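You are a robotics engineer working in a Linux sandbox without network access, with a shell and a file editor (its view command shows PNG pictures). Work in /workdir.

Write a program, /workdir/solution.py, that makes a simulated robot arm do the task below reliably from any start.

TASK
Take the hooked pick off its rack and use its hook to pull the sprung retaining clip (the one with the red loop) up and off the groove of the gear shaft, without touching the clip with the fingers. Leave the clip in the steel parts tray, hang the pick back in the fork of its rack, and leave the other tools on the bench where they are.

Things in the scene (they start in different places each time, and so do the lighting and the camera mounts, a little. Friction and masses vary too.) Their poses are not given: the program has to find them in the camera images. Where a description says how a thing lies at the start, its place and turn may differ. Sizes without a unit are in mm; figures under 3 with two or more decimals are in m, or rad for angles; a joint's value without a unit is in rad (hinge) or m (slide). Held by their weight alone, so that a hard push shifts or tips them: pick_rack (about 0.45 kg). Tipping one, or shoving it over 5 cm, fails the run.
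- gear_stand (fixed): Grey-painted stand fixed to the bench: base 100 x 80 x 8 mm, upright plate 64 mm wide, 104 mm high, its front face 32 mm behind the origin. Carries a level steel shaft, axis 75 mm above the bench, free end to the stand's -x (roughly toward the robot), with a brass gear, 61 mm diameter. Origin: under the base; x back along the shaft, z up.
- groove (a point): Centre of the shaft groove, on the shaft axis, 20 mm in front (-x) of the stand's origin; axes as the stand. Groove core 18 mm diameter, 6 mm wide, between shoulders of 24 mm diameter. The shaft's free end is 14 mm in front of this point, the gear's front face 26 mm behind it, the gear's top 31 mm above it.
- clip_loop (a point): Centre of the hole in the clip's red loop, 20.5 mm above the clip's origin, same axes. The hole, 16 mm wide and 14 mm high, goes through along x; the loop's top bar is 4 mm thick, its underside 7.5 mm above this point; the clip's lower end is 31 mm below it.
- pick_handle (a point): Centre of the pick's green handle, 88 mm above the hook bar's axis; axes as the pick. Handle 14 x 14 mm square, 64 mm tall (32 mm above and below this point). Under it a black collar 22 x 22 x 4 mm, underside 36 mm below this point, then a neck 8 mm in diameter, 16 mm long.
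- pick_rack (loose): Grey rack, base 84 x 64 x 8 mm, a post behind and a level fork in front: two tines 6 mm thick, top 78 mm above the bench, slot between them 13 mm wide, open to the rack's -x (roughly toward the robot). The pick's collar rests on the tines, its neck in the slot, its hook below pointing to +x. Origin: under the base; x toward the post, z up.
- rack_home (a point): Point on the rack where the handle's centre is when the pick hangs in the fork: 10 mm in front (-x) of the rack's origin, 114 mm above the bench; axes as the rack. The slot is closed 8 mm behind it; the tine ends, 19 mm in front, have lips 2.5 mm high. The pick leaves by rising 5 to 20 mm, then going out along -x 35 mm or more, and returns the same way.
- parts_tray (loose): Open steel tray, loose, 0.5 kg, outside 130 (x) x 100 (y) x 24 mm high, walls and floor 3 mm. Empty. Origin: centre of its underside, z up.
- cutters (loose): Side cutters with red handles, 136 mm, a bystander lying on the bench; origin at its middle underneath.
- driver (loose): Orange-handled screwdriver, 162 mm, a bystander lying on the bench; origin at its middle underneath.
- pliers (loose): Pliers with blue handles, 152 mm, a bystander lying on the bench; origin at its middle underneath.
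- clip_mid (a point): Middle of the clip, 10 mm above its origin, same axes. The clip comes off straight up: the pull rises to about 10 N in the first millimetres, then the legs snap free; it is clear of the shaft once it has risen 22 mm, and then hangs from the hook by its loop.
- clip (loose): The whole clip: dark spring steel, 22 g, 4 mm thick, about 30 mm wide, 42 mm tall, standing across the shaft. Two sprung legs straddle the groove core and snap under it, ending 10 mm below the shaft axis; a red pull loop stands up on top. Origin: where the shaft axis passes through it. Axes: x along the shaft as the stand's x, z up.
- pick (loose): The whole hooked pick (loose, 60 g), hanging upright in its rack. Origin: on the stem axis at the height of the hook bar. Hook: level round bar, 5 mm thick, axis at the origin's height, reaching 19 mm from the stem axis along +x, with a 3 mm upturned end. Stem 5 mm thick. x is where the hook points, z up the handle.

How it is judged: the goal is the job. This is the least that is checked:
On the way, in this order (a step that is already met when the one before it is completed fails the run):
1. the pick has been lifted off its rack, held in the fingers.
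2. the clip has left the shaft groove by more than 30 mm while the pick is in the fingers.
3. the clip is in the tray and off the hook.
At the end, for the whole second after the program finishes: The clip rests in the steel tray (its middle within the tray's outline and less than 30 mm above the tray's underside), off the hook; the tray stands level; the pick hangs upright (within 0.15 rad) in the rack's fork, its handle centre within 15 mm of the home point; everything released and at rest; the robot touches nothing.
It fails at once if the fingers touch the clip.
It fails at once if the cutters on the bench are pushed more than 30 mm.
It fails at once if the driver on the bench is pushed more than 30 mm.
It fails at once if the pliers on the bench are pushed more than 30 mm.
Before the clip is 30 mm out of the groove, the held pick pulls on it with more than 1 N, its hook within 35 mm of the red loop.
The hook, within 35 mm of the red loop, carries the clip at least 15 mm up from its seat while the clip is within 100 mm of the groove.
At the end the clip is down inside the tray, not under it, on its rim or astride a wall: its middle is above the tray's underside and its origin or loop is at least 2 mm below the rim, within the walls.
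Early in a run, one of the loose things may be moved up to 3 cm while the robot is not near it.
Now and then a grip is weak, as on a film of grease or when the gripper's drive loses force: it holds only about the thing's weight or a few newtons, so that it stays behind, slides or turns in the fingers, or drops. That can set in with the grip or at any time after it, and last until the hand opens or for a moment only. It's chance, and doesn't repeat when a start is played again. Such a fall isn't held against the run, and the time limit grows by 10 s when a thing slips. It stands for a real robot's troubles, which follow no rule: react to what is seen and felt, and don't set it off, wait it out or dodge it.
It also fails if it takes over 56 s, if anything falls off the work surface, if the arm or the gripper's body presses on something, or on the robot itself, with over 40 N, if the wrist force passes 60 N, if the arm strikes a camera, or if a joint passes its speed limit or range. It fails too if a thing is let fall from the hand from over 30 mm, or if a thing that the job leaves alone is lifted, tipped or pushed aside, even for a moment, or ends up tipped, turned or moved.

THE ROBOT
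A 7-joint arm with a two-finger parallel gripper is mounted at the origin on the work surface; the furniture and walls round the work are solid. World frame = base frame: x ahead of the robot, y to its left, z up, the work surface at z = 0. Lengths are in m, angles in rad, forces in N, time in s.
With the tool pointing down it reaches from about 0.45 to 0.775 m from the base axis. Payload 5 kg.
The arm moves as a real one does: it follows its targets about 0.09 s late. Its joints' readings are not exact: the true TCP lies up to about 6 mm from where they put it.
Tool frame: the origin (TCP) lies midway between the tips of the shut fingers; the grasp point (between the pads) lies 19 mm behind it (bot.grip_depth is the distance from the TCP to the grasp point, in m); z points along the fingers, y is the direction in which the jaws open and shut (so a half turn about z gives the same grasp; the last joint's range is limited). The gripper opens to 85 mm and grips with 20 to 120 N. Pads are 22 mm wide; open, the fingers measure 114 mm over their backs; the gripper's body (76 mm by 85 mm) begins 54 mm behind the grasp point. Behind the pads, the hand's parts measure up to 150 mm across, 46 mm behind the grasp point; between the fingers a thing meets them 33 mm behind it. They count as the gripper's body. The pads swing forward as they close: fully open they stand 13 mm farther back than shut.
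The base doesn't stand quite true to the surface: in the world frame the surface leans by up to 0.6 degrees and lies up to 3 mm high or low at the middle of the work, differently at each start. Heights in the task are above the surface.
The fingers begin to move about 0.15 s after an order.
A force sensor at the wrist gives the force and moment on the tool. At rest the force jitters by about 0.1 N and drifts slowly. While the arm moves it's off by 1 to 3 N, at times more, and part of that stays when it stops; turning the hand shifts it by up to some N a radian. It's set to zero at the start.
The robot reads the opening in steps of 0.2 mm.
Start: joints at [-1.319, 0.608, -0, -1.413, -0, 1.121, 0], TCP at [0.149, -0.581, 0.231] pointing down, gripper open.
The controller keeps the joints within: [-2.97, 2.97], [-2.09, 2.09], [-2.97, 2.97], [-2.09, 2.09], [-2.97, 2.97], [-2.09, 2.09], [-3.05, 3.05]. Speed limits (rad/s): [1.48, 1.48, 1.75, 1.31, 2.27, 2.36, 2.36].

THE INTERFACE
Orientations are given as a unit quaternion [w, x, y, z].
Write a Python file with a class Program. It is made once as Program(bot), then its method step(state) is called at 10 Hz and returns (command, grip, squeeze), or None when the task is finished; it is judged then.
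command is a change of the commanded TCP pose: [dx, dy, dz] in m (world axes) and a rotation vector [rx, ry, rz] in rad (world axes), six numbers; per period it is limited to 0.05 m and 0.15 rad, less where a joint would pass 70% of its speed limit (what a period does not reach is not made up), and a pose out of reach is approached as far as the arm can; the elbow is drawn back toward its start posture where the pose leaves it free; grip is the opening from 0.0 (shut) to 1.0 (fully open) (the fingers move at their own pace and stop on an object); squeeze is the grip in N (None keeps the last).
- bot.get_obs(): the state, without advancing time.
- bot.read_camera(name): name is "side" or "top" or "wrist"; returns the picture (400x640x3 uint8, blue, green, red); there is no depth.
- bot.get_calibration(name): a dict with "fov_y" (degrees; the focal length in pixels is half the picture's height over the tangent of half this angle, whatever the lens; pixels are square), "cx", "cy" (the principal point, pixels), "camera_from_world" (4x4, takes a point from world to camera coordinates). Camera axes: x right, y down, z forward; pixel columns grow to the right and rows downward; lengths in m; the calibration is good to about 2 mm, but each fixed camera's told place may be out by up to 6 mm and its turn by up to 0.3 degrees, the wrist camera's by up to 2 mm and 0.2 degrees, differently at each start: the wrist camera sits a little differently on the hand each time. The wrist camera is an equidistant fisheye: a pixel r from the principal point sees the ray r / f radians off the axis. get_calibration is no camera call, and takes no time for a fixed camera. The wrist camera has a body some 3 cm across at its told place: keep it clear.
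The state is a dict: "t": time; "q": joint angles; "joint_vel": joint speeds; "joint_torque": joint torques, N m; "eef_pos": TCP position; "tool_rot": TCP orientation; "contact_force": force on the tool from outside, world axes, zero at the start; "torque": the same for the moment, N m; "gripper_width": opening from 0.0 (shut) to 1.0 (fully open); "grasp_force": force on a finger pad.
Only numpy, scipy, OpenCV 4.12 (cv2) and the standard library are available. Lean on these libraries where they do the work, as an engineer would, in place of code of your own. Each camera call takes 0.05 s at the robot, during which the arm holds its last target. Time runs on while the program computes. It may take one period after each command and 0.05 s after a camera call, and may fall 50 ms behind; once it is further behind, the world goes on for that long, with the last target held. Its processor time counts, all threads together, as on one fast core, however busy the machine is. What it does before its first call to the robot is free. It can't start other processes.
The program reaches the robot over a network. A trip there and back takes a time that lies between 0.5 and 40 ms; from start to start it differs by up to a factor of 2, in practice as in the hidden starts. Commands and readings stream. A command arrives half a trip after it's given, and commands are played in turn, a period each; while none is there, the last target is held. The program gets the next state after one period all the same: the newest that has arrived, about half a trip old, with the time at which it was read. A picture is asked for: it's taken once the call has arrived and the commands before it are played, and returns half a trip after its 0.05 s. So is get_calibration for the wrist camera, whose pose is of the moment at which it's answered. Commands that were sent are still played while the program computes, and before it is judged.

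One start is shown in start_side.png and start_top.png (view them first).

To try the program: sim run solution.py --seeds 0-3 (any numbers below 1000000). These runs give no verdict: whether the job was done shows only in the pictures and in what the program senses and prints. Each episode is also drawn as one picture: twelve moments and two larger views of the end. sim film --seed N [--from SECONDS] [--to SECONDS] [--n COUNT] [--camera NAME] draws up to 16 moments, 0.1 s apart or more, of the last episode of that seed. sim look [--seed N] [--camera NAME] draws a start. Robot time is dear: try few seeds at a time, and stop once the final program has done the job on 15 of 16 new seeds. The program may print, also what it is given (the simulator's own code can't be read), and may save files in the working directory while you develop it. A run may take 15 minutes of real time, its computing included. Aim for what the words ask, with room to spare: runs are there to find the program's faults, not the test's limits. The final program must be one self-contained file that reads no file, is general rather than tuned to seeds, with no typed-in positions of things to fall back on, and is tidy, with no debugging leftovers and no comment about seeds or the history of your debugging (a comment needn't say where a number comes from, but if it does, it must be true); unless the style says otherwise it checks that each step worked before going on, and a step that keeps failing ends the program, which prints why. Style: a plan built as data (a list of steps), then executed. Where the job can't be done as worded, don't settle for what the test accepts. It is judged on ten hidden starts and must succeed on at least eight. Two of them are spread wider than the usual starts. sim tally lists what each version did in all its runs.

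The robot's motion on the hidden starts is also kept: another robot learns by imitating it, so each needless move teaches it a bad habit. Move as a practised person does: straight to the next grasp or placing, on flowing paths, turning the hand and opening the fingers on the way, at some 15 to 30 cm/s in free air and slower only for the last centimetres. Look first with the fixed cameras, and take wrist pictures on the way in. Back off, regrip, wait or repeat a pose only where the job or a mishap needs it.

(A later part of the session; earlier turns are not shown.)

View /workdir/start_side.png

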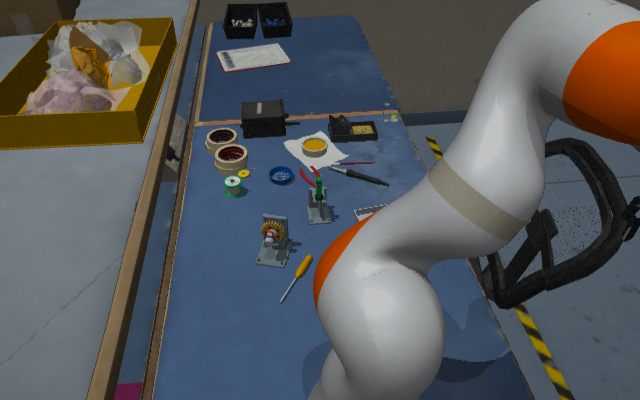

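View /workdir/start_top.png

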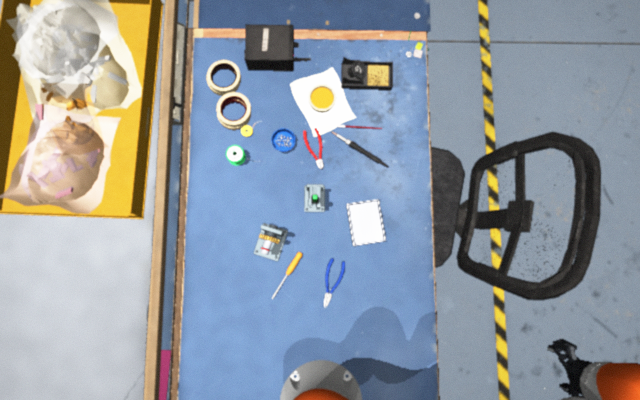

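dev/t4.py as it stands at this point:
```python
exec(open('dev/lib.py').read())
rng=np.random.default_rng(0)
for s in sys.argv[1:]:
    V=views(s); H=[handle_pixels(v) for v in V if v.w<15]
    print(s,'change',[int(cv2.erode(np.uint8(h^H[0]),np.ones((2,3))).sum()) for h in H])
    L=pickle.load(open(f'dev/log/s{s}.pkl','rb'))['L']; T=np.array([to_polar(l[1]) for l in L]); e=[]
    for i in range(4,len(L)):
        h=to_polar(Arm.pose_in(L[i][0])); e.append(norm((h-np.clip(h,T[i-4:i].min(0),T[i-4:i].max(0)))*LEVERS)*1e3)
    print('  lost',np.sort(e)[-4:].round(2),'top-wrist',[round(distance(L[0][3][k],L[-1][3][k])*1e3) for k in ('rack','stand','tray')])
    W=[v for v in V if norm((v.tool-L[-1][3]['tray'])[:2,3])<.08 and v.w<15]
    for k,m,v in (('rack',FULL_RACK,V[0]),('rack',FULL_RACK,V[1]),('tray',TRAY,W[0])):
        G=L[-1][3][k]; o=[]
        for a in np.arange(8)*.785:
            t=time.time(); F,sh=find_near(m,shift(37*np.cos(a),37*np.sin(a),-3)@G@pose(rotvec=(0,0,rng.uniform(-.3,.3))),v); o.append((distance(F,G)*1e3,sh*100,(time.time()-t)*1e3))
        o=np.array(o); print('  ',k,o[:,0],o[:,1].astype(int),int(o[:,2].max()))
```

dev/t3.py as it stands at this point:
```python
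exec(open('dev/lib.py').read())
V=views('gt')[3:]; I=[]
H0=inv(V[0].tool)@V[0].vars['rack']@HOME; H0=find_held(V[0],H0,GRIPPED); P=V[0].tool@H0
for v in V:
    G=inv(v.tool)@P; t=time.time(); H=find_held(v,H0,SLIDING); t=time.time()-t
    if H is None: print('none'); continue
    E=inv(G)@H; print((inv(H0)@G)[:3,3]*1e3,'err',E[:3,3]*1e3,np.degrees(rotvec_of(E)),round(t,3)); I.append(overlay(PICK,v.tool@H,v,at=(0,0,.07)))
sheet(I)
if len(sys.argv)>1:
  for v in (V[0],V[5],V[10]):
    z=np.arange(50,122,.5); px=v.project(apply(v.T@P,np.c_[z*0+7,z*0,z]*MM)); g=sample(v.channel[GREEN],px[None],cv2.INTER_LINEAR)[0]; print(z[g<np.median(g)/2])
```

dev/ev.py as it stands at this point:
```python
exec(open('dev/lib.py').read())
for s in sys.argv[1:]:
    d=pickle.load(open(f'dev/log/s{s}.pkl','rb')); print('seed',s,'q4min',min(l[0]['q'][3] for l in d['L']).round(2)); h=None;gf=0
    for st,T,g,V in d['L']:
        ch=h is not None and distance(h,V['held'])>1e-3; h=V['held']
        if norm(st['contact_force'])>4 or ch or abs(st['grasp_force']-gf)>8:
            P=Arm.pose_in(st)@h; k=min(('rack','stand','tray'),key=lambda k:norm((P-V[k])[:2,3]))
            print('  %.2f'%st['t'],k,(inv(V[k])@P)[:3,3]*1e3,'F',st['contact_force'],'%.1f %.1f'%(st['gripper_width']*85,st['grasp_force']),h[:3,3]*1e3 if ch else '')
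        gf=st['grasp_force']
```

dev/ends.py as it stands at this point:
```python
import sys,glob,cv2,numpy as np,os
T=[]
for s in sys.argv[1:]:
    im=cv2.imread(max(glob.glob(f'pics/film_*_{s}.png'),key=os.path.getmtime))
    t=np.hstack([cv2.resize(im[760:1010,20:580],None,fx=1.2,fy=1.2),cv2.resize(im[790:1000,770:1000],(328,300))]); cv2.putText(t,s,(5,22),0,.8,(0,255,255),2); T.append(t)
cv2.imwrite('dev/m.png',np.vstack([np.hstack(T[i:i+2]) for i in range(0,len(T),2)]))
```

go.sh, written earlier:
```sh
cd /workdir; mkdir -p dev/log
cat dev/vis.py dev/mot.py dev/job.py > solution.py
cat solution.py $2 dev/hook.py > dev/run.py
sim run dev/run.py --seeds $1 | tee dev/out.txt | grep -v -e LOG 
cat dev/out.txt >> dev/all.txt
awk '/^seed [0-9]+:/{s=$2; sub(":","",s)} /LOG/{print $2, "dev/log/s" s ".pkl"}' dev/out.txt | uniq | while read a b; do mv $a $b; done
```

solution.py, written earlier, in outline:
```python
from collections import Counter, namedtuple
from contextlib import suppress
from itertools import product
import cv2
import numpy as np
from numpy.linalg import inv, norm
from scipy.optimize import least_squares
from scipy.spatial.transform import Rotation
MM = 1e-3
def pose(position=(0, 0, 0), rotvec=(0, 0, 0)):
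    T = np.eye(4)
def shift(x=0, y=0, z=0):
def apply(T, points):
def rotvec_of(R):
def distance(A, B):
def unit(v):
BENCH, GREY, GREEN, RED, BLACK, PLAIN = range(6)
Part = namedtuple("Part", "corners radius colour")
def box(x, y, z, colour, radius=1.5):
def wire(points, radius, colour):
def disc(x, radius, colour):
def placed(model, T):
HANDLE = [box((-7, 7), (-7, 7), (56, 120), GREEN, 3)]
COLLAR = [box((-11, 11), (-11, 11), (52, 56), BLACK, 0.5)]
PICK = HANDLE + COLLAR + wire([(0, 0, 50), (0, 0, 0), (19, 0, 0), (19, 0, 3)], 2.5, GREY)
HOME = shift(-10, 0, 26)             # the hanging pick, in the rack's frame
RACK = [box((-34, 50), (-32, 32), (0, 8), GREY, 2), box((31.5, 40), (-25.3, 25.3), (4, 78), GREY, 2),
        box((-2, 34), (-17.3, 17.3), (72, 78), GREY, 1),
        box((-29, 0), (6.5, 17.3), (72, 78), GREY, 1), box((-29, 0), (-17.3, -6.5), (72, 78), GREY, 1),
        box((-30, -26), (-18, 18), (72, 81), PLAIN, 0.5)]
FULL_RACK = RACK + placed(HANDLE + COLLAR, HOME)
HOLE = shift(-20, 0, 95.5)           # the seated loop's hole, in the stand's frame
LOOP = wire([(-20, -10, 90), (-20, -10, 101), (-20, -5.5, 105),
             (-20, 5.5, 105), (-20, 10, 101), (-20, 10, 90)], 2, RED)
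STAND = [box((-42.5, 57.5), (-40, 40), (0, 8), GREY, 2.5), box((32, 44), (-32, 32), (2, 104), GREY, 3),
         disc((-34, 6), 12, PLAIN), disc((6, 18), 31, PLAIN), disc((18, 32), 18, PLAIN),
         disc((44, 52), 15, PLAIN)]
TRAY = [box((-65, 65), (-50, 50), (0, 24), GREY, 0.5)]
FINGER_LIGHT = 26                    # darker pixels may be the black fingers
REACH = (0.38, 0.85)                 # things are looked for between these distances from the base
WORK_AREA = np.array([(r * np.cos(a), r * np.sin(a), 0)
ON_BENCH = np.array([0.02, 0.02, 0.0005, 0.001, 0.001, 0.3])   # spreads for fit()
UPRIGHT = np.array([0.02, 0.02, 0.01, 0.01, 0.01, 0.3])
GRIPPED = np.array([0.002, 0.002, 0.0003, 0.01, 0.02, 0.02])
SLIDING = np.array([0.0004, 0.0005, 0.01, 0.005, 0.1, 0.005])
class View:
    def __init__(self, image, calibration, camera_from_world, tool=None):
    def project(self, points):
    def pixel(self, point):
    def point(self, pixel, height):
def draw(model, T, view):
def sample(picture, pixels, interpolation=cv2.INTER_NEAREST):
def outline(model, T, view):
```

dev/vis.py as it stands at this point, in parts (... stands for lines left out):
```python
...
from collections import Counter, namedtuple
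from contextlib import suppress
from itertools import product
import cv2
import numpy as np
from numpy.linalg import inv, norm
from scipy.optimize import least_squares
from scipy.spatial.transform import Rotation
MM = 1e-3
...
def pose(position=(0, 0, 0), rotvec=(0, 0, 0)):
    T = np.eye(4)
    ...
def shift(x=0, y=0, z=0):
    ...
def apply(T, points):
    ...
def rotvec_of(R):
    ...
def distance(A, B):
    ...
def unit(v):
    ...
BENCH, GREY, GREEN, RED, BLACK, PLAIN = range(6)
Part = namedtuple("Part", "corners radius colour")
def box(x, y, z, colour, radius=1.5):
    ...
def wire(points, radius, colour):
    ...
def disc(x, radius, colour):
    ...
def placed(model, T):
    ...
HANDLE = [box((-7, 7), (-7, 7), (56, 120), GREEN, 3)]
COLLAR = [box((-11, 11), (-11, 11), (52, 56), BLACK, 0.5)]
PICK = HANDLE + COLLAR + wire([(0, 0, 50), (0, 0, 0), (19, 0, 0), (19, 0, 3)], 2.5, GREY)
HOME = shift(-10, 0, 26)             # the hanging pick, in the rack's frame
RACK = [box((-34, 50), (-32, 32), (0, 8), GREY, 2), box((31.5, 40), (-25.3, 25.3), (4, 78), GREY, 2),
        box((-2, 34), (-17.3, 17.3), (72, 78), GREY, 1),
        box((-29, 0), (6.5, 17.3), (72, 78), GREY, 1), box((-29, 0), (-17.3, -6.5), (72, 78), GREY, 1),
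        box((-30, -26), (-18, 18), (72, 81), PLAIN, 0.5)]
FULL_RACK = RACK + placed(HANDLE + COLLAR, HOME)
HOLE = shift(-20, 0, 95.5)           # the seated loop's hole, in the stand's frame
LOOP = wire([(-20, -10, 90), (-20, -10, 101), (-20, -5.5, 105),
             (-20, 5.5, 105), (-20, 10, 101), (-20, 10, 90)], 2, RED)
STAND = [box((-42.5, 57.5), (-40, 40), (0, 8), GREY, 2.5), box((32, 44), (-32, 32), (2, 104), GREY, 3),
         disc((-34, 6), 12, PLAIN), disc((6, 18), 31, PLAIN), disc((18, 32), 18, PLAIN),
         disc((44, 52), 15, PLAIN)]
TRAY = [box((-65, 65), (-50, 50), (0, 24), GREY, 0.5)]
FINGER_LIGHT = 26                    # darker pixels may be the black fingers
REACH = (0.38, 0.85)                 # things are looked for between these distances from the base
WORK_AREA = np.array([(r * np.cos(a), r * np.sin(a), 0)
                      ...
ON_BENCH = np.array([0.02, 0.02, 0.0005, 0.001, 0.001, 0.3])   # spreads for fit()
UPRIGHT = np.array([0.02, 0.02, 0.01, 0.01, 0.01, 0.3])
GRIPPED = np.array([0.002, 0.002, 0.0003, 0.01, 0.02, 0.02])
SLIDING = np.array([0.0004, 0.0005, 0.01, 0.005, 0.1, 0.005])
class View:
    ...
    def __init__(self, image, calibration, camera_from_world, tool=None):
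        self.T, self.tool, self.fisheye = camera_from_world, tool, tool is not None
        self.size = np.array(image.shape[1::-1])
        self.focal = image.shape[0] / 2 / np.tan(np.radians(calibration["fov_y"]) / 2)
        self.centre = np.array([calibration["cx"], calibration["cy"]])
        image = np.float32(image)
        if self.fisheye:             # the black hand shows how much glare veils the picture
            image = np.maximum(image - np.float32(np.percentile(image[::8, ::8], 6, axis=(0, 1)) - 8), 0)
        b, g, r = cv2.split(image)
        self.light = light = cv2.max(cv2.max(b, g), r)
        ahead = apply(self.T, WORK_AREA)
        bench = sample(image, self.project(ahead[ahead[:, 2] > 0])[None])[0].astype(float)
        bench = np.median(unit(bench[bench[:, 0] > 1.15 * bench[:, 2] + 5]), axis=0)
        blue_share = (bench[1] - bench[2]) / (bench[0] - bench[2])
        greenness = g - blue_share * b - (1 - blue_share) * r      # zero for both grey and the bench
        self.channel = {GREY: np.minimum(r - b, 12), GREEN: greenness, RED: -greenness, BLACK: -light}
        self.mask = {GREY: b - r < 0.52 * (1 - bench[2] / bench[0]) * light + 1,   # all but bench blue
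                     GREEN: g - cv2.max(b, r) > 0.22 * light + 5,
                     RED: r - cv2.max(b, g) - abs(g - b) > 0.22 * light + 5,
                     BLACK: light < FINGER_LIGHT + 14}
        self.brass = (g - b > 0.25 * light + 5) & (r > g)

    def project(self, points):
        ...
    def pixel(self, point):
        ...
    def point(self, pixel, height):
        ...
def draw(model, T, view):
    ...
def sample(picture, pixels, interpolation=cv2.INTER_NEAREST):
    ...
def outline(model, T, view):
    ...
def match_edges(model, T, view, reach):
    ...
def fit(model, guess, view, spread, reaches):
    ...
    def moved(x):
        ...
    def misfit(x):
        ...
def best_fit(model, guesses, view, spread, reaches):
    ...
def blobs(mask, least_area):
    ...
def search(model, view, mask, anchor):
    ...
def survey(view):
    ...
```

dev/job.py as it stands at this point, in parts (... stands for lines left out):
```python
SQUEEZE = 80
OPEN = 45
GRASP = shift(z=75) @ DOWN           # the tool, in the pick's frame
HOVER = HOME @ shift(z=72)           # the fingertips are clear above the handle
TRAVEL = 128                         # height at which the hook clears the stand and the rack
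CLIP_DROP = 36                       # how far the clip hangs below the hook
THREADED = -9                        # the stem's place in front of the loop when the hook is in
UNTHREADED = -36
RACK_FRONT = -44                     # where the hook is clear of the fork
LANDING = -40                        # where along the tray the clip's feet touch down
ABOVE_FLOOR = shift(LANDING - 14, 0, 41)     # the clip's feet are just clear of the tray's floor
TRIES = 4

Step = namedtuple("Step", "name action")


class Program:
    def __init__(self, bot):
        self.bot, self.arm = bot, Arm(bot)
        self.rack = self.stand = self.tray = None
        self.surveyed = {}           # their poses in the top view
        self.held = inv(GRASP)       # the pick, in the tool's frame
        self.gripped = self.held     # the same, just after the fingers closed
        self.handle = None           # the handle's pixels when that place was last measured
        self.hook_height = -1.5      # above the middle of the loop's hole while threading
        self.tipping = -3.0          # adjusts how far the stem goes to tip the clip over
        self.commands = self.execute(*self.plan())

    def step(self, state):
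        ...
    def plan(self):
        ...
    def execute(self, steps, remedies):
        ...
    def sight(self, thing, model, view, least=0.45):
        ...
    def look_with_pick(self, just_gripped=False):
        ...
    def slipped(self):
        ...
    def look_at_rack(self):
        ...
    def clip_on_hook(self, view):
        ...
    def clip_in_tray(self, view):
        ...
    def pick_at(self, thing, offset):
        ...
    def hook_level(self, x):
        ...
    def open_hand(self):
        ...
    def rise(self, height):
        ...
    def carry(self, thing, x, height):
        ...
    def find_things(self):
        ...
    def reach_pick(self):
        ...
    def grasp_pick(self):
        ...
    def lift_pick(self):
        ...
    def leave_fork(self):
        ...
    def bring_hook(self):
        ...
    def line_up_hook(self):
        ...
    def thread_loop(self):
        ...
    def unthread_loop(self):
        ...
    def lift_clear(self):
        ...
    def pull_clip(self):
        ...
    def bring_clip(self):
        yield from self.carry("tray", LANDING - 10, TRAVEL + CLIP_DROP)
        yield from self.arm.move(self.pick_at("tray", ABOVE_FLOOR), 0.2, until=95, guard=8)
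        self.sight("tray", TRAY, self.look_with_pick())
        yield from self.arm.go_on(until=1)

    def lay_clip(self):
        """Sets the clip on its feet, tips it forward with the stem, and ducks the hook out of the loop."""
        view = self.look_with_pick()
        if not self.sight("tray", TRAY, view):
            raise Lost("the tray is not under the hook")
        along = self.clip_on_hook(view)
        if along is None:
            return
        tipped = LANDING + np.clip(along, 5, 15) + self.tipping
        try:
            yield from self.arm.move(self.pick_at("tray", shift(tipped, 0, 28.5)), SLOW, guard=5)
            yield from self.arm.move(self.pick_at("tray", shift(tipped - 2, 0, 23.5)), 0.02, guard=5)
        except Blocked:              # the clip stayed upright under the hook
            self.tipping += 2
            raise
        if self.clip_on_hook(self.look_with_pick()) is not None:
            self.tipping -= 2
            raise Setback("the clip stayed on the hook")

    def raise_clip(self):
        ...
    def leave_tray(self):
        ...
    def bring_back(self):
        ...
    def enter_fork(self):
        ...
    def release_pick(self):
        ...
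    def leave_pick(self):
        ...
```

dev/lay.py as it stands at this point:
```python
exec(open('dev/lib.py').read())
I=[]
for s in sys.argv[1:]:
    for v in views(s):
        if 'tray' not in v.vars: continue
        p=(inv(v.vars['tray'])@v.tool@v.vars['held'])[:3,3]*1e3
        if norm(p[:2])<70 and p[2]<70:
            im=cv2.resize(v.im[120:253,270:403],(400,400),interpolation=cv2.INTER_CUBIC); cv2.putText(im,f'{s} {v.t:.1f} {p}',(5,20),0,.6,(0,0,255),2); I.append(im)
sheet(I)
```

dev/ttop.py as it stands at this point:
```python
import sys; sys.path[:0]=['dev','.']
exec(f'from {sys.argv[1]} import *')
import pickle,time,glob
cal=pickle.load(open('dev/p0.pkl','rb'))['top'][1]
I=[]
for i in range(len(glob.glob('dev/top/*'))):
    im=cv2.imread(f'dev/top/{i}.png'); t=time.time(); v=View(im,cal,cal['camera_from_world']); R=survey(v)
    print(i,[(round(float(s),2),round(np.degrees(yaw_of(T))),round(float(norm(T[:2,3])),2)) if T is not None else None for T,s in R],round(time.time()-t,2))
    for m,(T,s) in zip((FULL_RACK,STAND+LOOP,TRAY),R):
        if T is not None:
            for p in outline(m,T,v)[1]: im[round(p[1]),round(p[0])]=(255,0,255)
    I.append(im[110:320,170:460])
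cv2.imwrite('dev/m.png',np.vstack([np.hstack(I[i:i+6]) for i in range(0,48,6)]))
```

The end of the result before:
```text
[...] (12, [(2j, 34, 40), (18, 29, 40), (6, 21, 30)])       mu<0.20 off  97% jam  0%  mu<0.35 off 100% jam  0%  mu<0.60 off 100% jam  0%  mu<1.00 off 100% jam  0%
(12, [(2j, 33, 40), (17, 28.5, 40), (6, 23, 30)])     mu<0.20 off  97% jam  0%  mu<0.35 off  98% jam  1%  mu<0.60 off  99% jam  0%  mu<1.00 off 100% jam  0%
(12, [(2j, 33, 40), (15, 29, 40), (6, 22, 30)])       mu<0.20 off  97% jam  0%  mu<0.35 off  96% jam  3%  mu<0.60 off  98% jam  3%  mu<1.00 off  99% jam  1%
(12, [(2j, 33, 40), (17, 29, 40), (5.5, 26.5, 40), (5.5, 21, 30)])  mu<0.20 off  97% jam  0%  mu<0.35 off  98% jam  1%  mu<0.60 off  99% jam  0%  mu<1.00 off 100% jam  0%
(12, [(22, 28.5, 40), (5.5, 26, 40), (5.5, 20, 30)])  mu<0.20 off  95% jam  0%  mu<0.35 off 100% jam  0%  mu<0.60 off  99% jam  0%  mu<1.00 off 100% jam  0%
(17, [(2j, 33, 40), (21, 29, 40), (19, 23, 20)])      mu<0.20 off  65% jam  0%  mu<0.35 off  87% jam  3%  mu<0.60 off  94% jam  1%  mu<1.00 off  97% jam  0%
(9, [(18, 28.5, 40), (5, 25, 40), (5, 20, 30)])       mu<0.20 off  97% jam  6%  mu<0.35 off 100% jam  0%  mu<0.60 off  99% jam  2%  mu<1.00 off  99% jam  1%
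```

```bash
cd /workdir; python3 - <<'E'
exec(open('dev/sub.py').read())
sub('dev/vis.py',("GREEN: g - cv2.max(b, r) > 0.22 * light + 5,","GREEN: (greenness > 0.2 * light + 5) & (g > r) & (g > b),"))
sub('dev/job.py',
("LANDING = -40                        # where along the tray the clip's feet touch down\n","BY_WALL = -56                        # the stem is just clear of the tray's near wall\n"),
("shift(LANDING - 14, 0, 41)     #","shift(BY_WALL, 0, 41)  #"),
('self.carry("tray", LANDING - 10,','self.carry("tray", BY_WALL + 6,'),
("self.tipping = -3.0          # adjusts how far the stem goes to tip the clip over","self.tipping = 10.0          # how far the stem goes past the hanging clip to tip it over"),
("tipped = LANDING +","tipped = BY_WALL +"),
("shift(tipped - 2, 0, 23.5)), 0.02, guard=5)","shift(BY_WALL, 0, 23.5)), 0.03, guard=5)"),
('''"""Sets the clip on its feet, tips it forward with the stem, and ducks the hook out of the loop."""''','''"""Sets the clip on its feet, tips it forward with the stem, and draws the hook down and back.

        On a slippery floor the tray's wall keeps the feet from following the hook.
        """'''),
("self.tipping -= 2","self.tipping -= 1"),("TRIES = 4","TRIES = 5"))
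exec(open('dev/lib.py').read())
for s in (2,3,5,14,16,20,25,29,2000):
    v=views(s)[-1]; T,sh=find_near(FULL_RACK,v.vars['rack'],v); print(s,round(sh,2),round(overlap(FULL_RACK,T,v,GREEN),2),'if 10 mm off:',round(overlap(FULL_RACK,T@shift(10),v,GREEN),2))
E
python3 dev/t4.py 5 14 16 20 25 2000 2005 | grep change; python3 dev/t3.py | cut -c1-60
bash dev/go.sh 2005,2000,1003 | grep -v 'see \|drawn'; python3 dev/ev.py 2005 2000 1003 | grep tray; sed -i 's/round(np.degrees(yaw_of(T)))/0/' dev/ttop.py; python3 dev/ttop.py solution | awk '{print $2,$5,$8}' | tr -d '[(,' | awk 'BEGIN{a=b=c=1}{if($1<a)a=$1;if($2<b)b=$2;if($3<c)c=$3}END{print "top min",a,b,c,NR}'; python3 dev/lay.py 2005 2000 1003
```

View /workdir/dev/m.png

```text
2 0.96 0.96 if 10 mm off: 0.64
3 0.95 0.98 if 10 mm off: 0.66
5 0.96 0.95 if 10 mm off: 0.62
14 0.96 0.93 if 10 mm off: 0.63
16 0.93 0.89 if 10 mm off: 0.56
20 0.94 0.94 if 10 mm off: 0.62
25 0.94 0.95 if 10 mm off: 0.64
29 0.95 0.97 if 10 mm off: 0.65
2000 0.8 0.89 if 10 mm off: 0.59
5 change [0, 0, 0, 0, 184, 187, 179, 170, 179, 182, 191]
14 change [0, 0, 0, 0, 0, 0, 0, 0, 0, 0, 0]
16 change [0, 0, 0, 0, 0, 0, 0, 0, 0, 0, 0]
20 change [0, 0, 0, 0, 0, 0, 0, 0, 0, 0, 0]
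25 change [0, 0, 0, 0, 121, 119, 119, 124, 123, 119, 121, 121, 119, 118, 116]
2000 change [0, 0, 0, 0, 0, 0, 0, 0, 0, 0, 0, 0, 0, 0, 0, 0, 0, 0, 0, 0, 0, 0, 0, 0]
2005 change [0, 0, 0, 0, 0, 0, 0, 0, 0, 0, 0, 0, 0, 0, 0]
[-0.  0. -0.] err [ 0.1  0.  -0. ] [ 0.  -0.1  0. ] 0.035
[-0.2 -0.  -3. ] err [0.2 0.1 0.1] [ 0.  -0.1 -0. ] 0.036
[-8.6  0.   0.2] err [ 0.4  0.  -1. ] [ 0.1 -0.4 -0. ] 0.037
[-10.2   0.   -5.4] err [0.2 0.2 0.7] [ 0.   0.2 -0. ] 0.036
[-1.3 -0.  -8. ] err [0.2 0.1 0.9] [0.  0.2 0. ] 0.038
[14.1 -0.1 -7.1] err [0.3 0.1 0.8] [0. 0. 0.] 0.036
[-30.2  -0.3 -10.2] err [-0.2  0.  22.8] [ 1.4  5.3 -0. ] 0.
[ -1.3  -0.2 -16.1] err [-0.2  0.3  0.8] [0.1 0.4 0. ] 0.036
[-16.7  -0.  -20.7] err [ 0.3  0.5 -1.2] [ 0.1 -0.2 -0. ] 0.
[ -1.6  -0.1 -29.8] err [0.2 0.4 0.8] [0.1 0.2 0. ] 0.036
[ 12.5  -0.1 -37.4] err [-0.1  0.4  0.9] [0.1 0.4 0. ] 0.032
seed 2005: ran (20.12 s, 0.22 s of it while the program computed)
  peaks (forces smoothed over 0.04 s; joint_speed as a share of its limit): {'wrist_N': 14.31, 'joint_speed': 0.39}
  printed:
       held [ 1. -1. -0.] [-0.4 -0.5  0.2]
    Done: the clip is in the tray and the pick hangs in its rack.
seed 2000: ran (20.42 s, 0.15 s of it while the program computed)
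  peaks (forces smoothed over 0.04 s; joint_speed as a share of its limit): {'wrist_N': 15.6, 'joint_speed': 0.41}
  printed:
       held [ 1.3 -0.2  0. ] [-0.2 -0.6  0.3]
    Done: the clip is in the tray and the pick hangs in its rack.
seed 1003: ran (19.12 s, 0.12 s of it while the program computed)
  peaks (forces smoothed over 0.04 s; joint_speed as a share of its limit): {'wrist_N': 14.95, 'joint_speed': 0.64}
  printed:
       held [ 0.8 -0.2 -0. ] [ 0.  -0.4  0.2]
    Done: the clip is in the tray and the pick hangs in its rack.
3 run
top min 0.77 0.78 0.95 48
```

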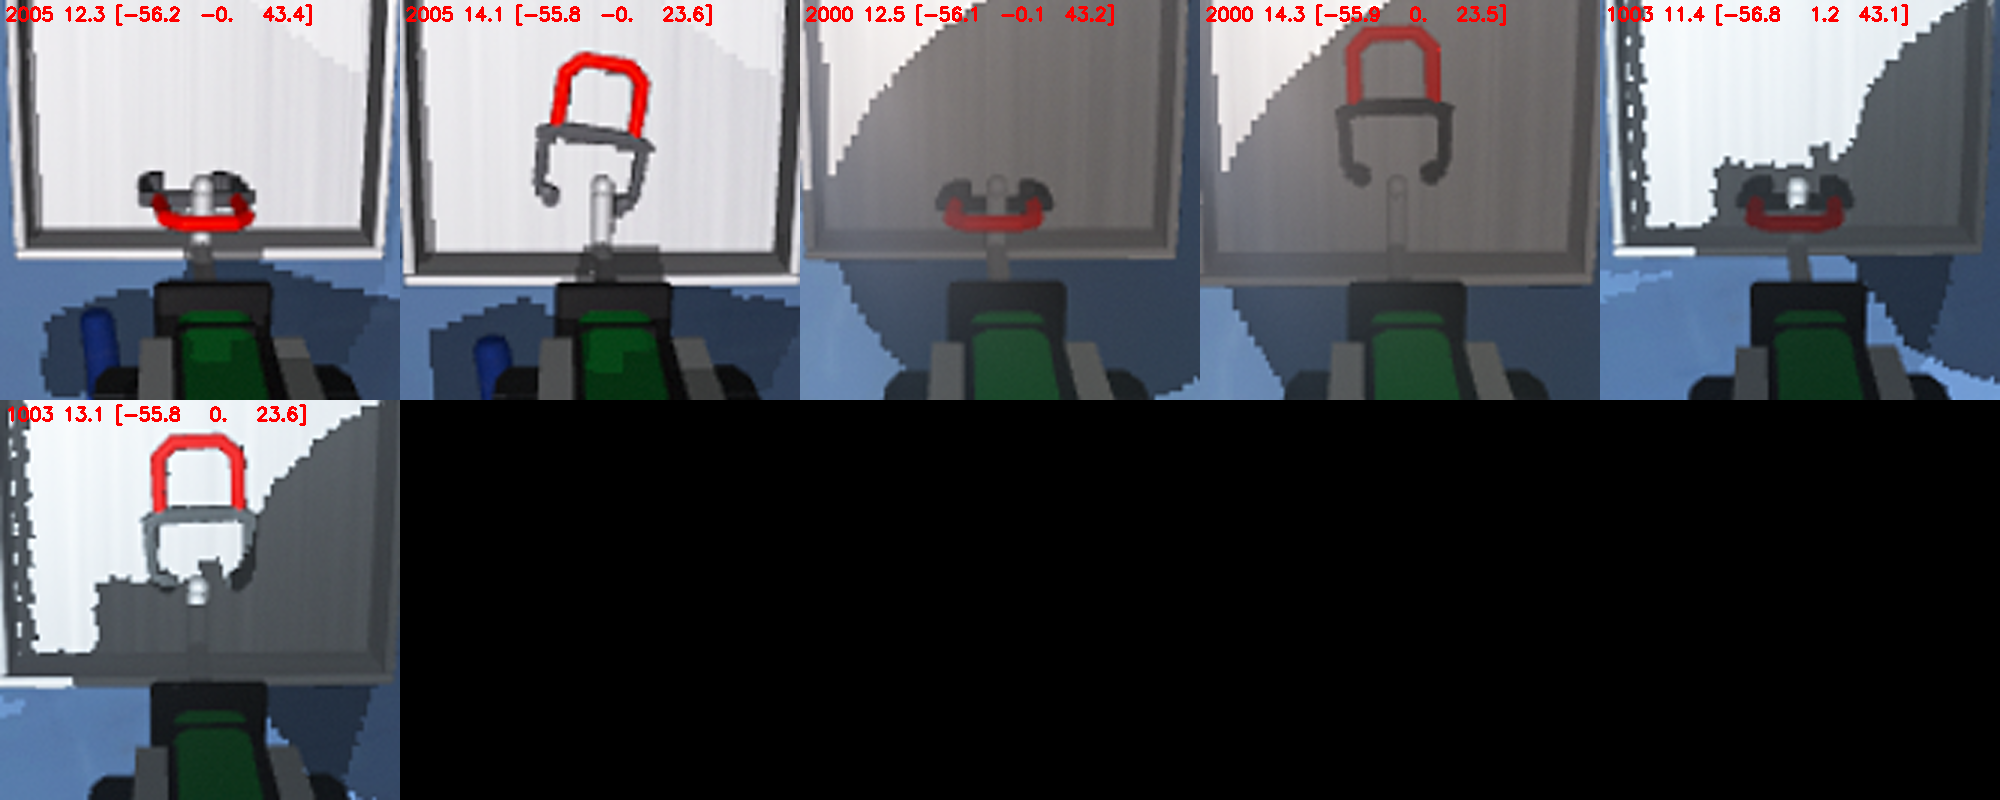

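```bash
cd /workdir; md5sum solution.py; : > dev/val.txt; for b in 3000-3003 3004-3007 3008-3011 3012-3015; do sim run solution.py --seeds $b >> dev/val.txt; grep -q 'Stopped\|Traceback\|rror' dev/val.txt && break; done; grep -v 'drawn\|printed' dev/val.txt | sed 's/peaks (.*limit)//'; python3 dev/ends.py $(awk '/^seed [0-9]+:/{sub(":","",$2);print $2}' dev/val.txt)
```

View /workdir/dev/m.png

```text
fea68f5d9164890cebecaf6314af8eb8  solution.py
seed 3000: ran (20.14 s, 0.12 s of it while the program computed)
  : {'wrist_N': 15.28, 'joint_speed': 0.37}
    Done: the clip is in the tray and the pick hangs in its rack.
seed 3001: ran (19.44 s, 0.2 s of it while the program computed)
  : {'wrist_N': 15.78, 'joint_speed': 0.67}
    Done: the clip is in the tray and the pick hangs in its rack.
seed 3002: ran (18.8 s, 0.26 s of it while the program computed)
  : {'wrist_N': 14.6, 'joint_speed': 0.43}
    Done: the clip is in the tray and the pick hangs in its rack.
seed 3003: ran (19.62 s, 0.15 s of it while the program computed)
  : {'wrist_N': 14.92, 'joint_speed': 0.43}
    Done: the clip is in the tray and the pick hangs in its rack.
4 run
seed 3004: stopped at 12.18 s: the arm or the gripper's body pressed on something with over 40 N (gripper body on over_shelf_c1) (12.18 s, 0.16 s of it while the program computed)
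  : {'wrist_N': 50.23, 'joint_speed': 0.37}
seed 3005: ran (19.27 s, 0.1 s of it while the program computed)
  : {'wrist_N': 16.36, 'joint_speed': 0.37}
    Done: the clip is in the tray and the pick hangs in its rack.
seed 3006: ran (20.66 s, 0.08 s of it while the program computed)
  : {'wrist_N': 14.11, 'joint_speed': 0.41}
    Done: the clip is in the tray and the pick hangs in its rack.
seed 3007: ran (19.17 s, 0.14 s of it while the program computed)
  : {'wrist_N': 15.84, 'joint_speed': 0.37}
    Done: the clip is in the tray and the pick hangs in its rack.
4 run
seed 3008: ran (20.12 s, 0.15 s of it while the program computed)
  : {'wrist_N': 15.65, 'joint_speed': 0.62}
    Done: the clip is in the tray and the pick hangs in its rack.
seed 3009: ran (21.3 s, 0.11 s of it while the program computed)
  : {'wrist_N': 15.92, 'joint_speed': 0.38}
    Done: the clip is in the tray and the pick hangs in its rack.
seed 3010: ran (21.15 s, 0.11 s of it while the program computed)
  : {'wrist_N': 15.68, 'joint_speed': 0.37}
    Done: the clip is in the tray and the pick hangs in its rack.
seed 3011: ran (19.81 s, 0.17 s of it while the program computed)
  : {'wrist_N': 14.51, 'joint_speed': 0.38}
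    Done: the clip is in the tray and the pick hangs in its rack.
4 run
seed 3012: ran (19.52 s, 0.12 s of it while the program computed)
  : {'wrist_N': 14.3, 'joint_speed': 0.39}
    Done: the clip is in the tray and the pick hangs in its rack.
seed 3013: ran (21.1 s, 0.16 s of it while the program computed)
  : {'wrist_N': 15.4, 'joint_speed': 0.53}
    Done: the clip is in the tray and the pick hangs in its rack.
seed 3014: ran (20.02 s, 0.17 s of it while the program computed)
  : {'wrist_N': 14.9, 'joint_speed': 0.4}
    Done: the clip is in the tray and the pick hangs in its rack.
seed 3015: ran (19.44 s, 0.09 s of it while the program computed)
  : {'wrist_N': 14.59, 'joint_speed': 0.37}
    Done: the clip is in the tray and the pick hangs in its rack.
4 run
```

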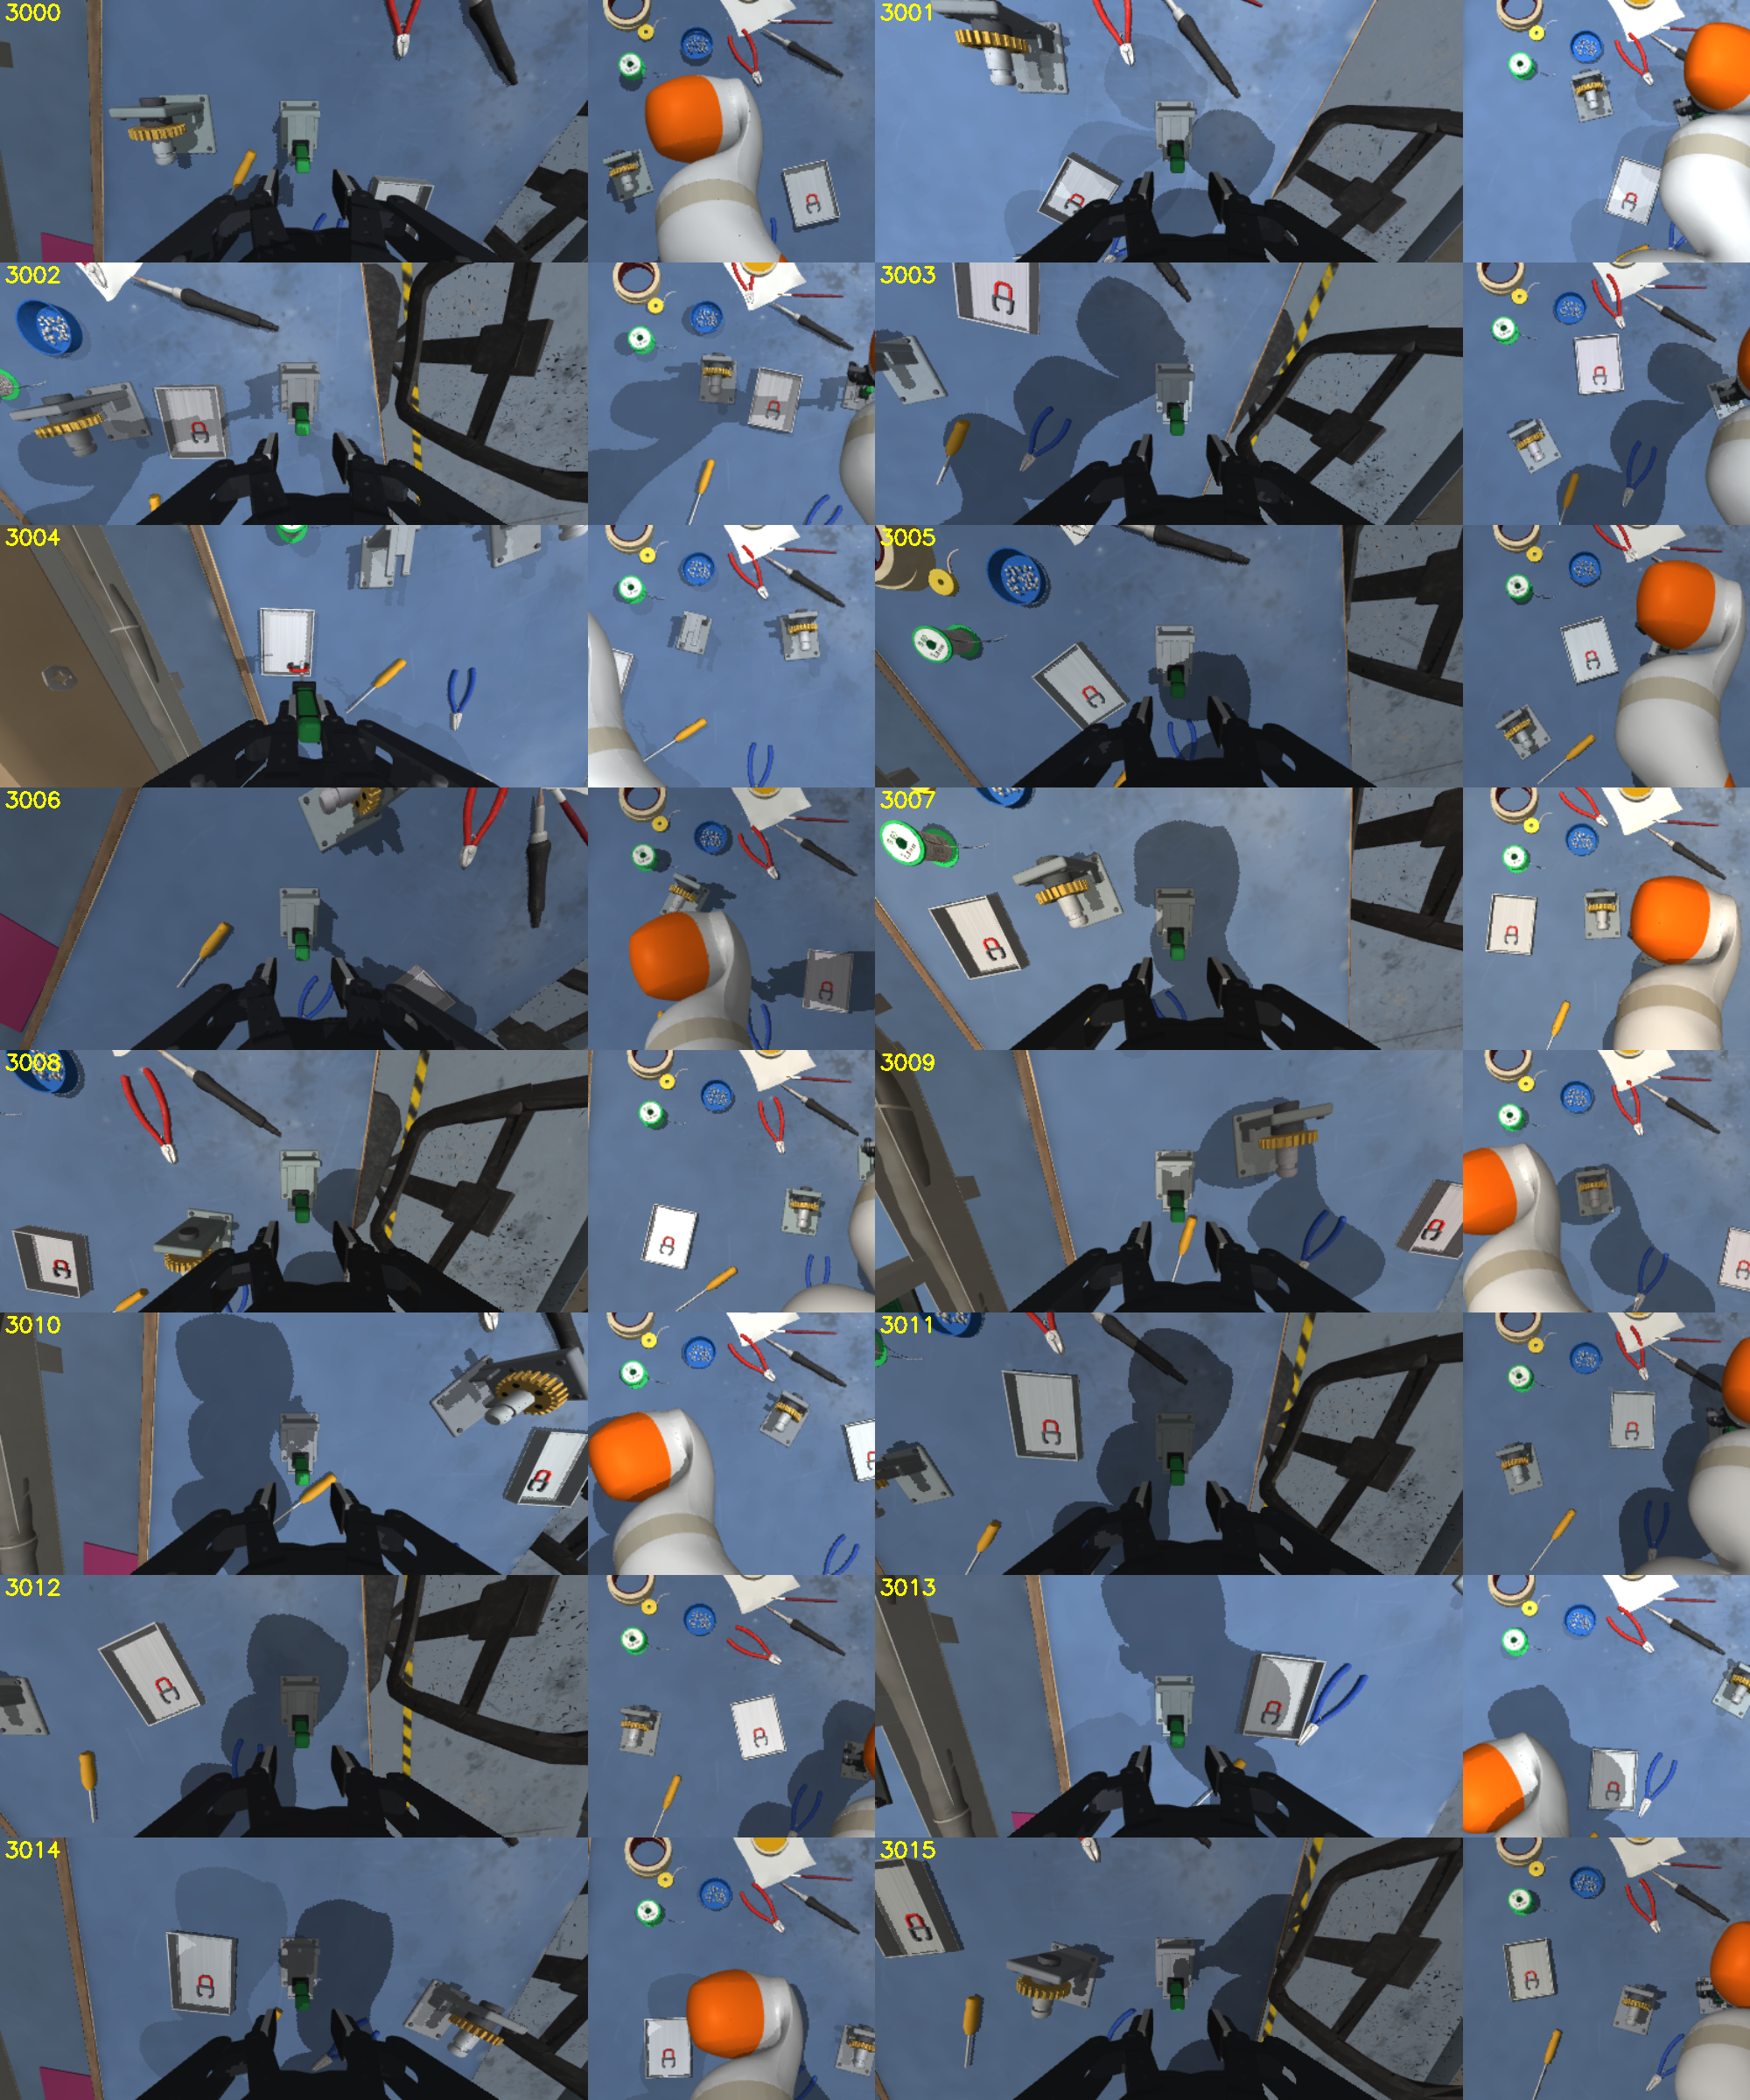

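```bash
cd /workdir; a=$(sim film --seed 3004 --from 11.4 --to 12.18 --n 4 --camera side | awk '{print $2}'); cp $a dev/a.png; b=$(sim look --seed 3004 --camera top | awk '{print $2}'); cp $b dev/b.png
mkdir -p dev/top2; for s in $(seq 3000 3015) $(seq 4000 4099); do f=$(sim look --seed $s --camera top | awk '{print $2}'); cp $f dev/top2/$s.png; done
python3 - <<'E'
import pickle,glob,cv2,numpy as np
from solution import *
cal=pickle.load(open('dev/p0.pkl','rb'))['top'][1]
ref=cv2.imread('dev/top/0.png'); sift=cv2.SIFT_create(); k0,d0=sift.detectAndCompute(ref,None); R=[]
for f in sorted(glob.glob('dev/top*/*.png')):
    im=cv2.imread(f); k,d=sift.detectAndCompute(im,None); m=[a for a,b in cv2.BFMatcher().knnMatch(d,d0,2) if a.distance<.7*b.distance and 190<k0[a.trainIdx].pt[0]<450]
    A,_=cv2.estimateAffinePartial2D(np.float32([k[a.queryIdx].pt for a in m]),np.float32([k0[a.trainIdx].pt for a in m]),ransacReprojThreshold=1.5)
    (r,a),(s,b),(t,c)=survey(View(cv2.warpAffine(im,A,(640,400),flags=cv2.INTER_CUBIC),cal,cal['camera_from_world']))
    if min(a,b,c)<.6: print('weak',f,a,b,c); continue
    R.append((int(f.split('/')[-1][:-4]),apply(r,(-.054,0,0))[1],apply(s,(-.058,0,0))[1],apply(t,(-.056,0,0))[1]))
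R=np.array(R); print(len(R))
for i,n in enumerate(('rack','stand','tray'),1): print(n,[(int(r[0]),round(r[i]*1e3)) for r in R[np.argsort(-R[:,i])[:14]]])
a=cv2.imread('dev/a.png'); b=cv2.imread('dev/b.png'); cv2.imwrite('dev/m.png',np.vstack([a,cv2.resize(b,(a.shape[1],a.shape[1]*400//640))]))
E
```

View /workdir/dev/m.png

```text
164
rack [(4000, 333), (4071, 325), (4065, 323), (4087, 304), (6, 286), (44, 285), (40, 278), (4036, 278), (4008, 274), (4019, 272), (4099, 271), (4018, 269), (30, 268), (4032, 263)]
stand [(4058, 322), (4016, 308), (4025, 304), (4026, 301), (4031, 298), (29, 296), (11, 295), (4, 291), (4082, 289), (38, 283), (23, 282), (4048, 278), (4094, 277), (4075, 273)]
tray [(3004, 315), (14, 306), (19, 297), (4005, 293), (4092, 292), (4042, 290), (12, 288), (1, 283), (4063, 280), (4030, 279), (47, 278), (4093, 277), (4013, 277), (10, 275)]
```

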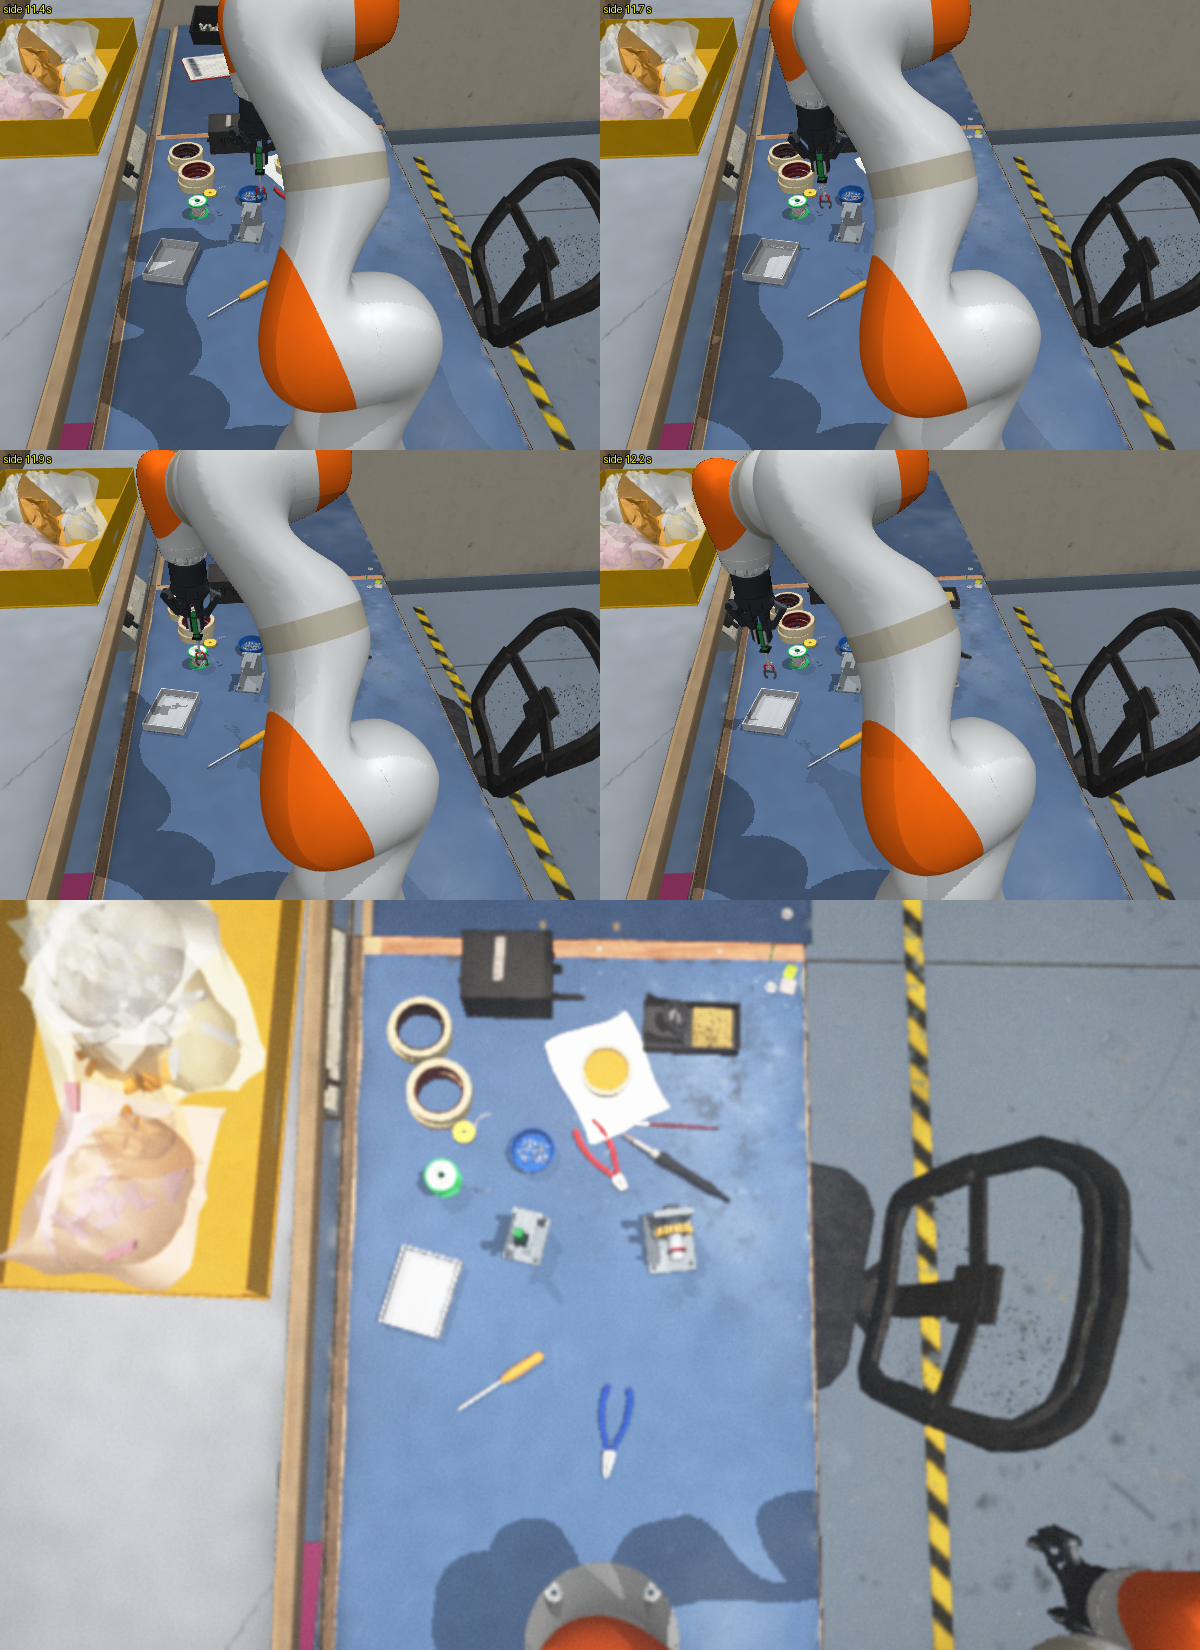

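```bash
cd /workdir; md5sum solution.py; wc -l solution.py; grep -n -i 'seed\|debug\|open(\|pickle\|todo' solution.py; grep -n 'print(\|^import\|^from' solution.py; rm -rf __pycache__; sim tally
```

```text
fea68f5d9164890cebecaf6314af8eb8  solution.py
860 solution.py
7:from collections import Counter, namedtuple
8:from contextlib import suppress
9:from itertools import product
11:import cv2
12:import numpy as np
13:from numpy.linalg import inv, norm
14:from scipy.optimize import least_squares
15:from scipy.spatial.transform import Rotation
633:                    print(f"Stopped: could not {step.name}: {setback}.")
635:                print(f"At {self.arm.state['t']:.1f} s, trying to {step.name}: {setback}.")
637:        print("Done: the clip is in the tray and the pick hangs in its rack.")
versions 1-4: 5 runs
version 5, dev/run.py: 4 runs, on seeds 2-5; peak wrist force 37 N, highest fall 2 mm, largest shift of a thing to be left alone 0 mm
version 6, dev/run.py: 5 runs, on seeds 5,14,16,20,29; peak wrist force 24 N, highest fall 2 mm, largest shift of a thing to be left alone 0 mm
version 7, dev/run.py: 1 runs, on seeds 14; peak wrist force 5 N, highest fall 0 mm, largest shift of a thing to be left alone 0 mm
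version 8, dev/run.py: 1 runs, on seeds 3; peak wrist force 18 N, highest fall 2 mm, largest shift of a thing to be left alone 0 mm
version 9, dev/run.py: 1 runs, on seeds 4; peak wrist force 20 N, highest fall 2 mm, largest shift of a thing to be left alone 0 mm
version 10, dev/run.py: 1 runs, on seeds 4; peak wrist force 16 N, highest fall 6 mm, largest shift of a thing to be left alone 0 mm
version 11, dev/run.py: 1 runs, on seeds 25; peak wrist force 16 N, highest fall 2 mm, largest shift of a thing to be left alone 0 mm
version 12, solution.py: 4 runs, on seeds 1000-1003; peak wrist force 16 N, highest fall 2 mm, largest shift of a thing to be left alone 0 mm
version 13, solution.py: 8 runs, on seeds 2000-2007; peak wrist force 16 N, highest fall 2 mm, largest shift of a thing to be left alone 0 mm
version 14, dev/run.py: 2 runs, on seeds 2000,2005; peak wrist force 16 N, highest fall 2 mm, largest shift of a thing to be left alone 0 mm
version 15, dev/run.py: 3 runs, on seeds 1003,2000,2005; peak wrist force 16 N, highest fall 2 mm, largest shift of a thing to be left alone 0 mm
version 16, solution.py as it stands: 16 runs, on seeds 3000-3015; peak wrist force 50 N, highest fall 2 mm, largest shift of a thing to be left alone 0 mm
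```

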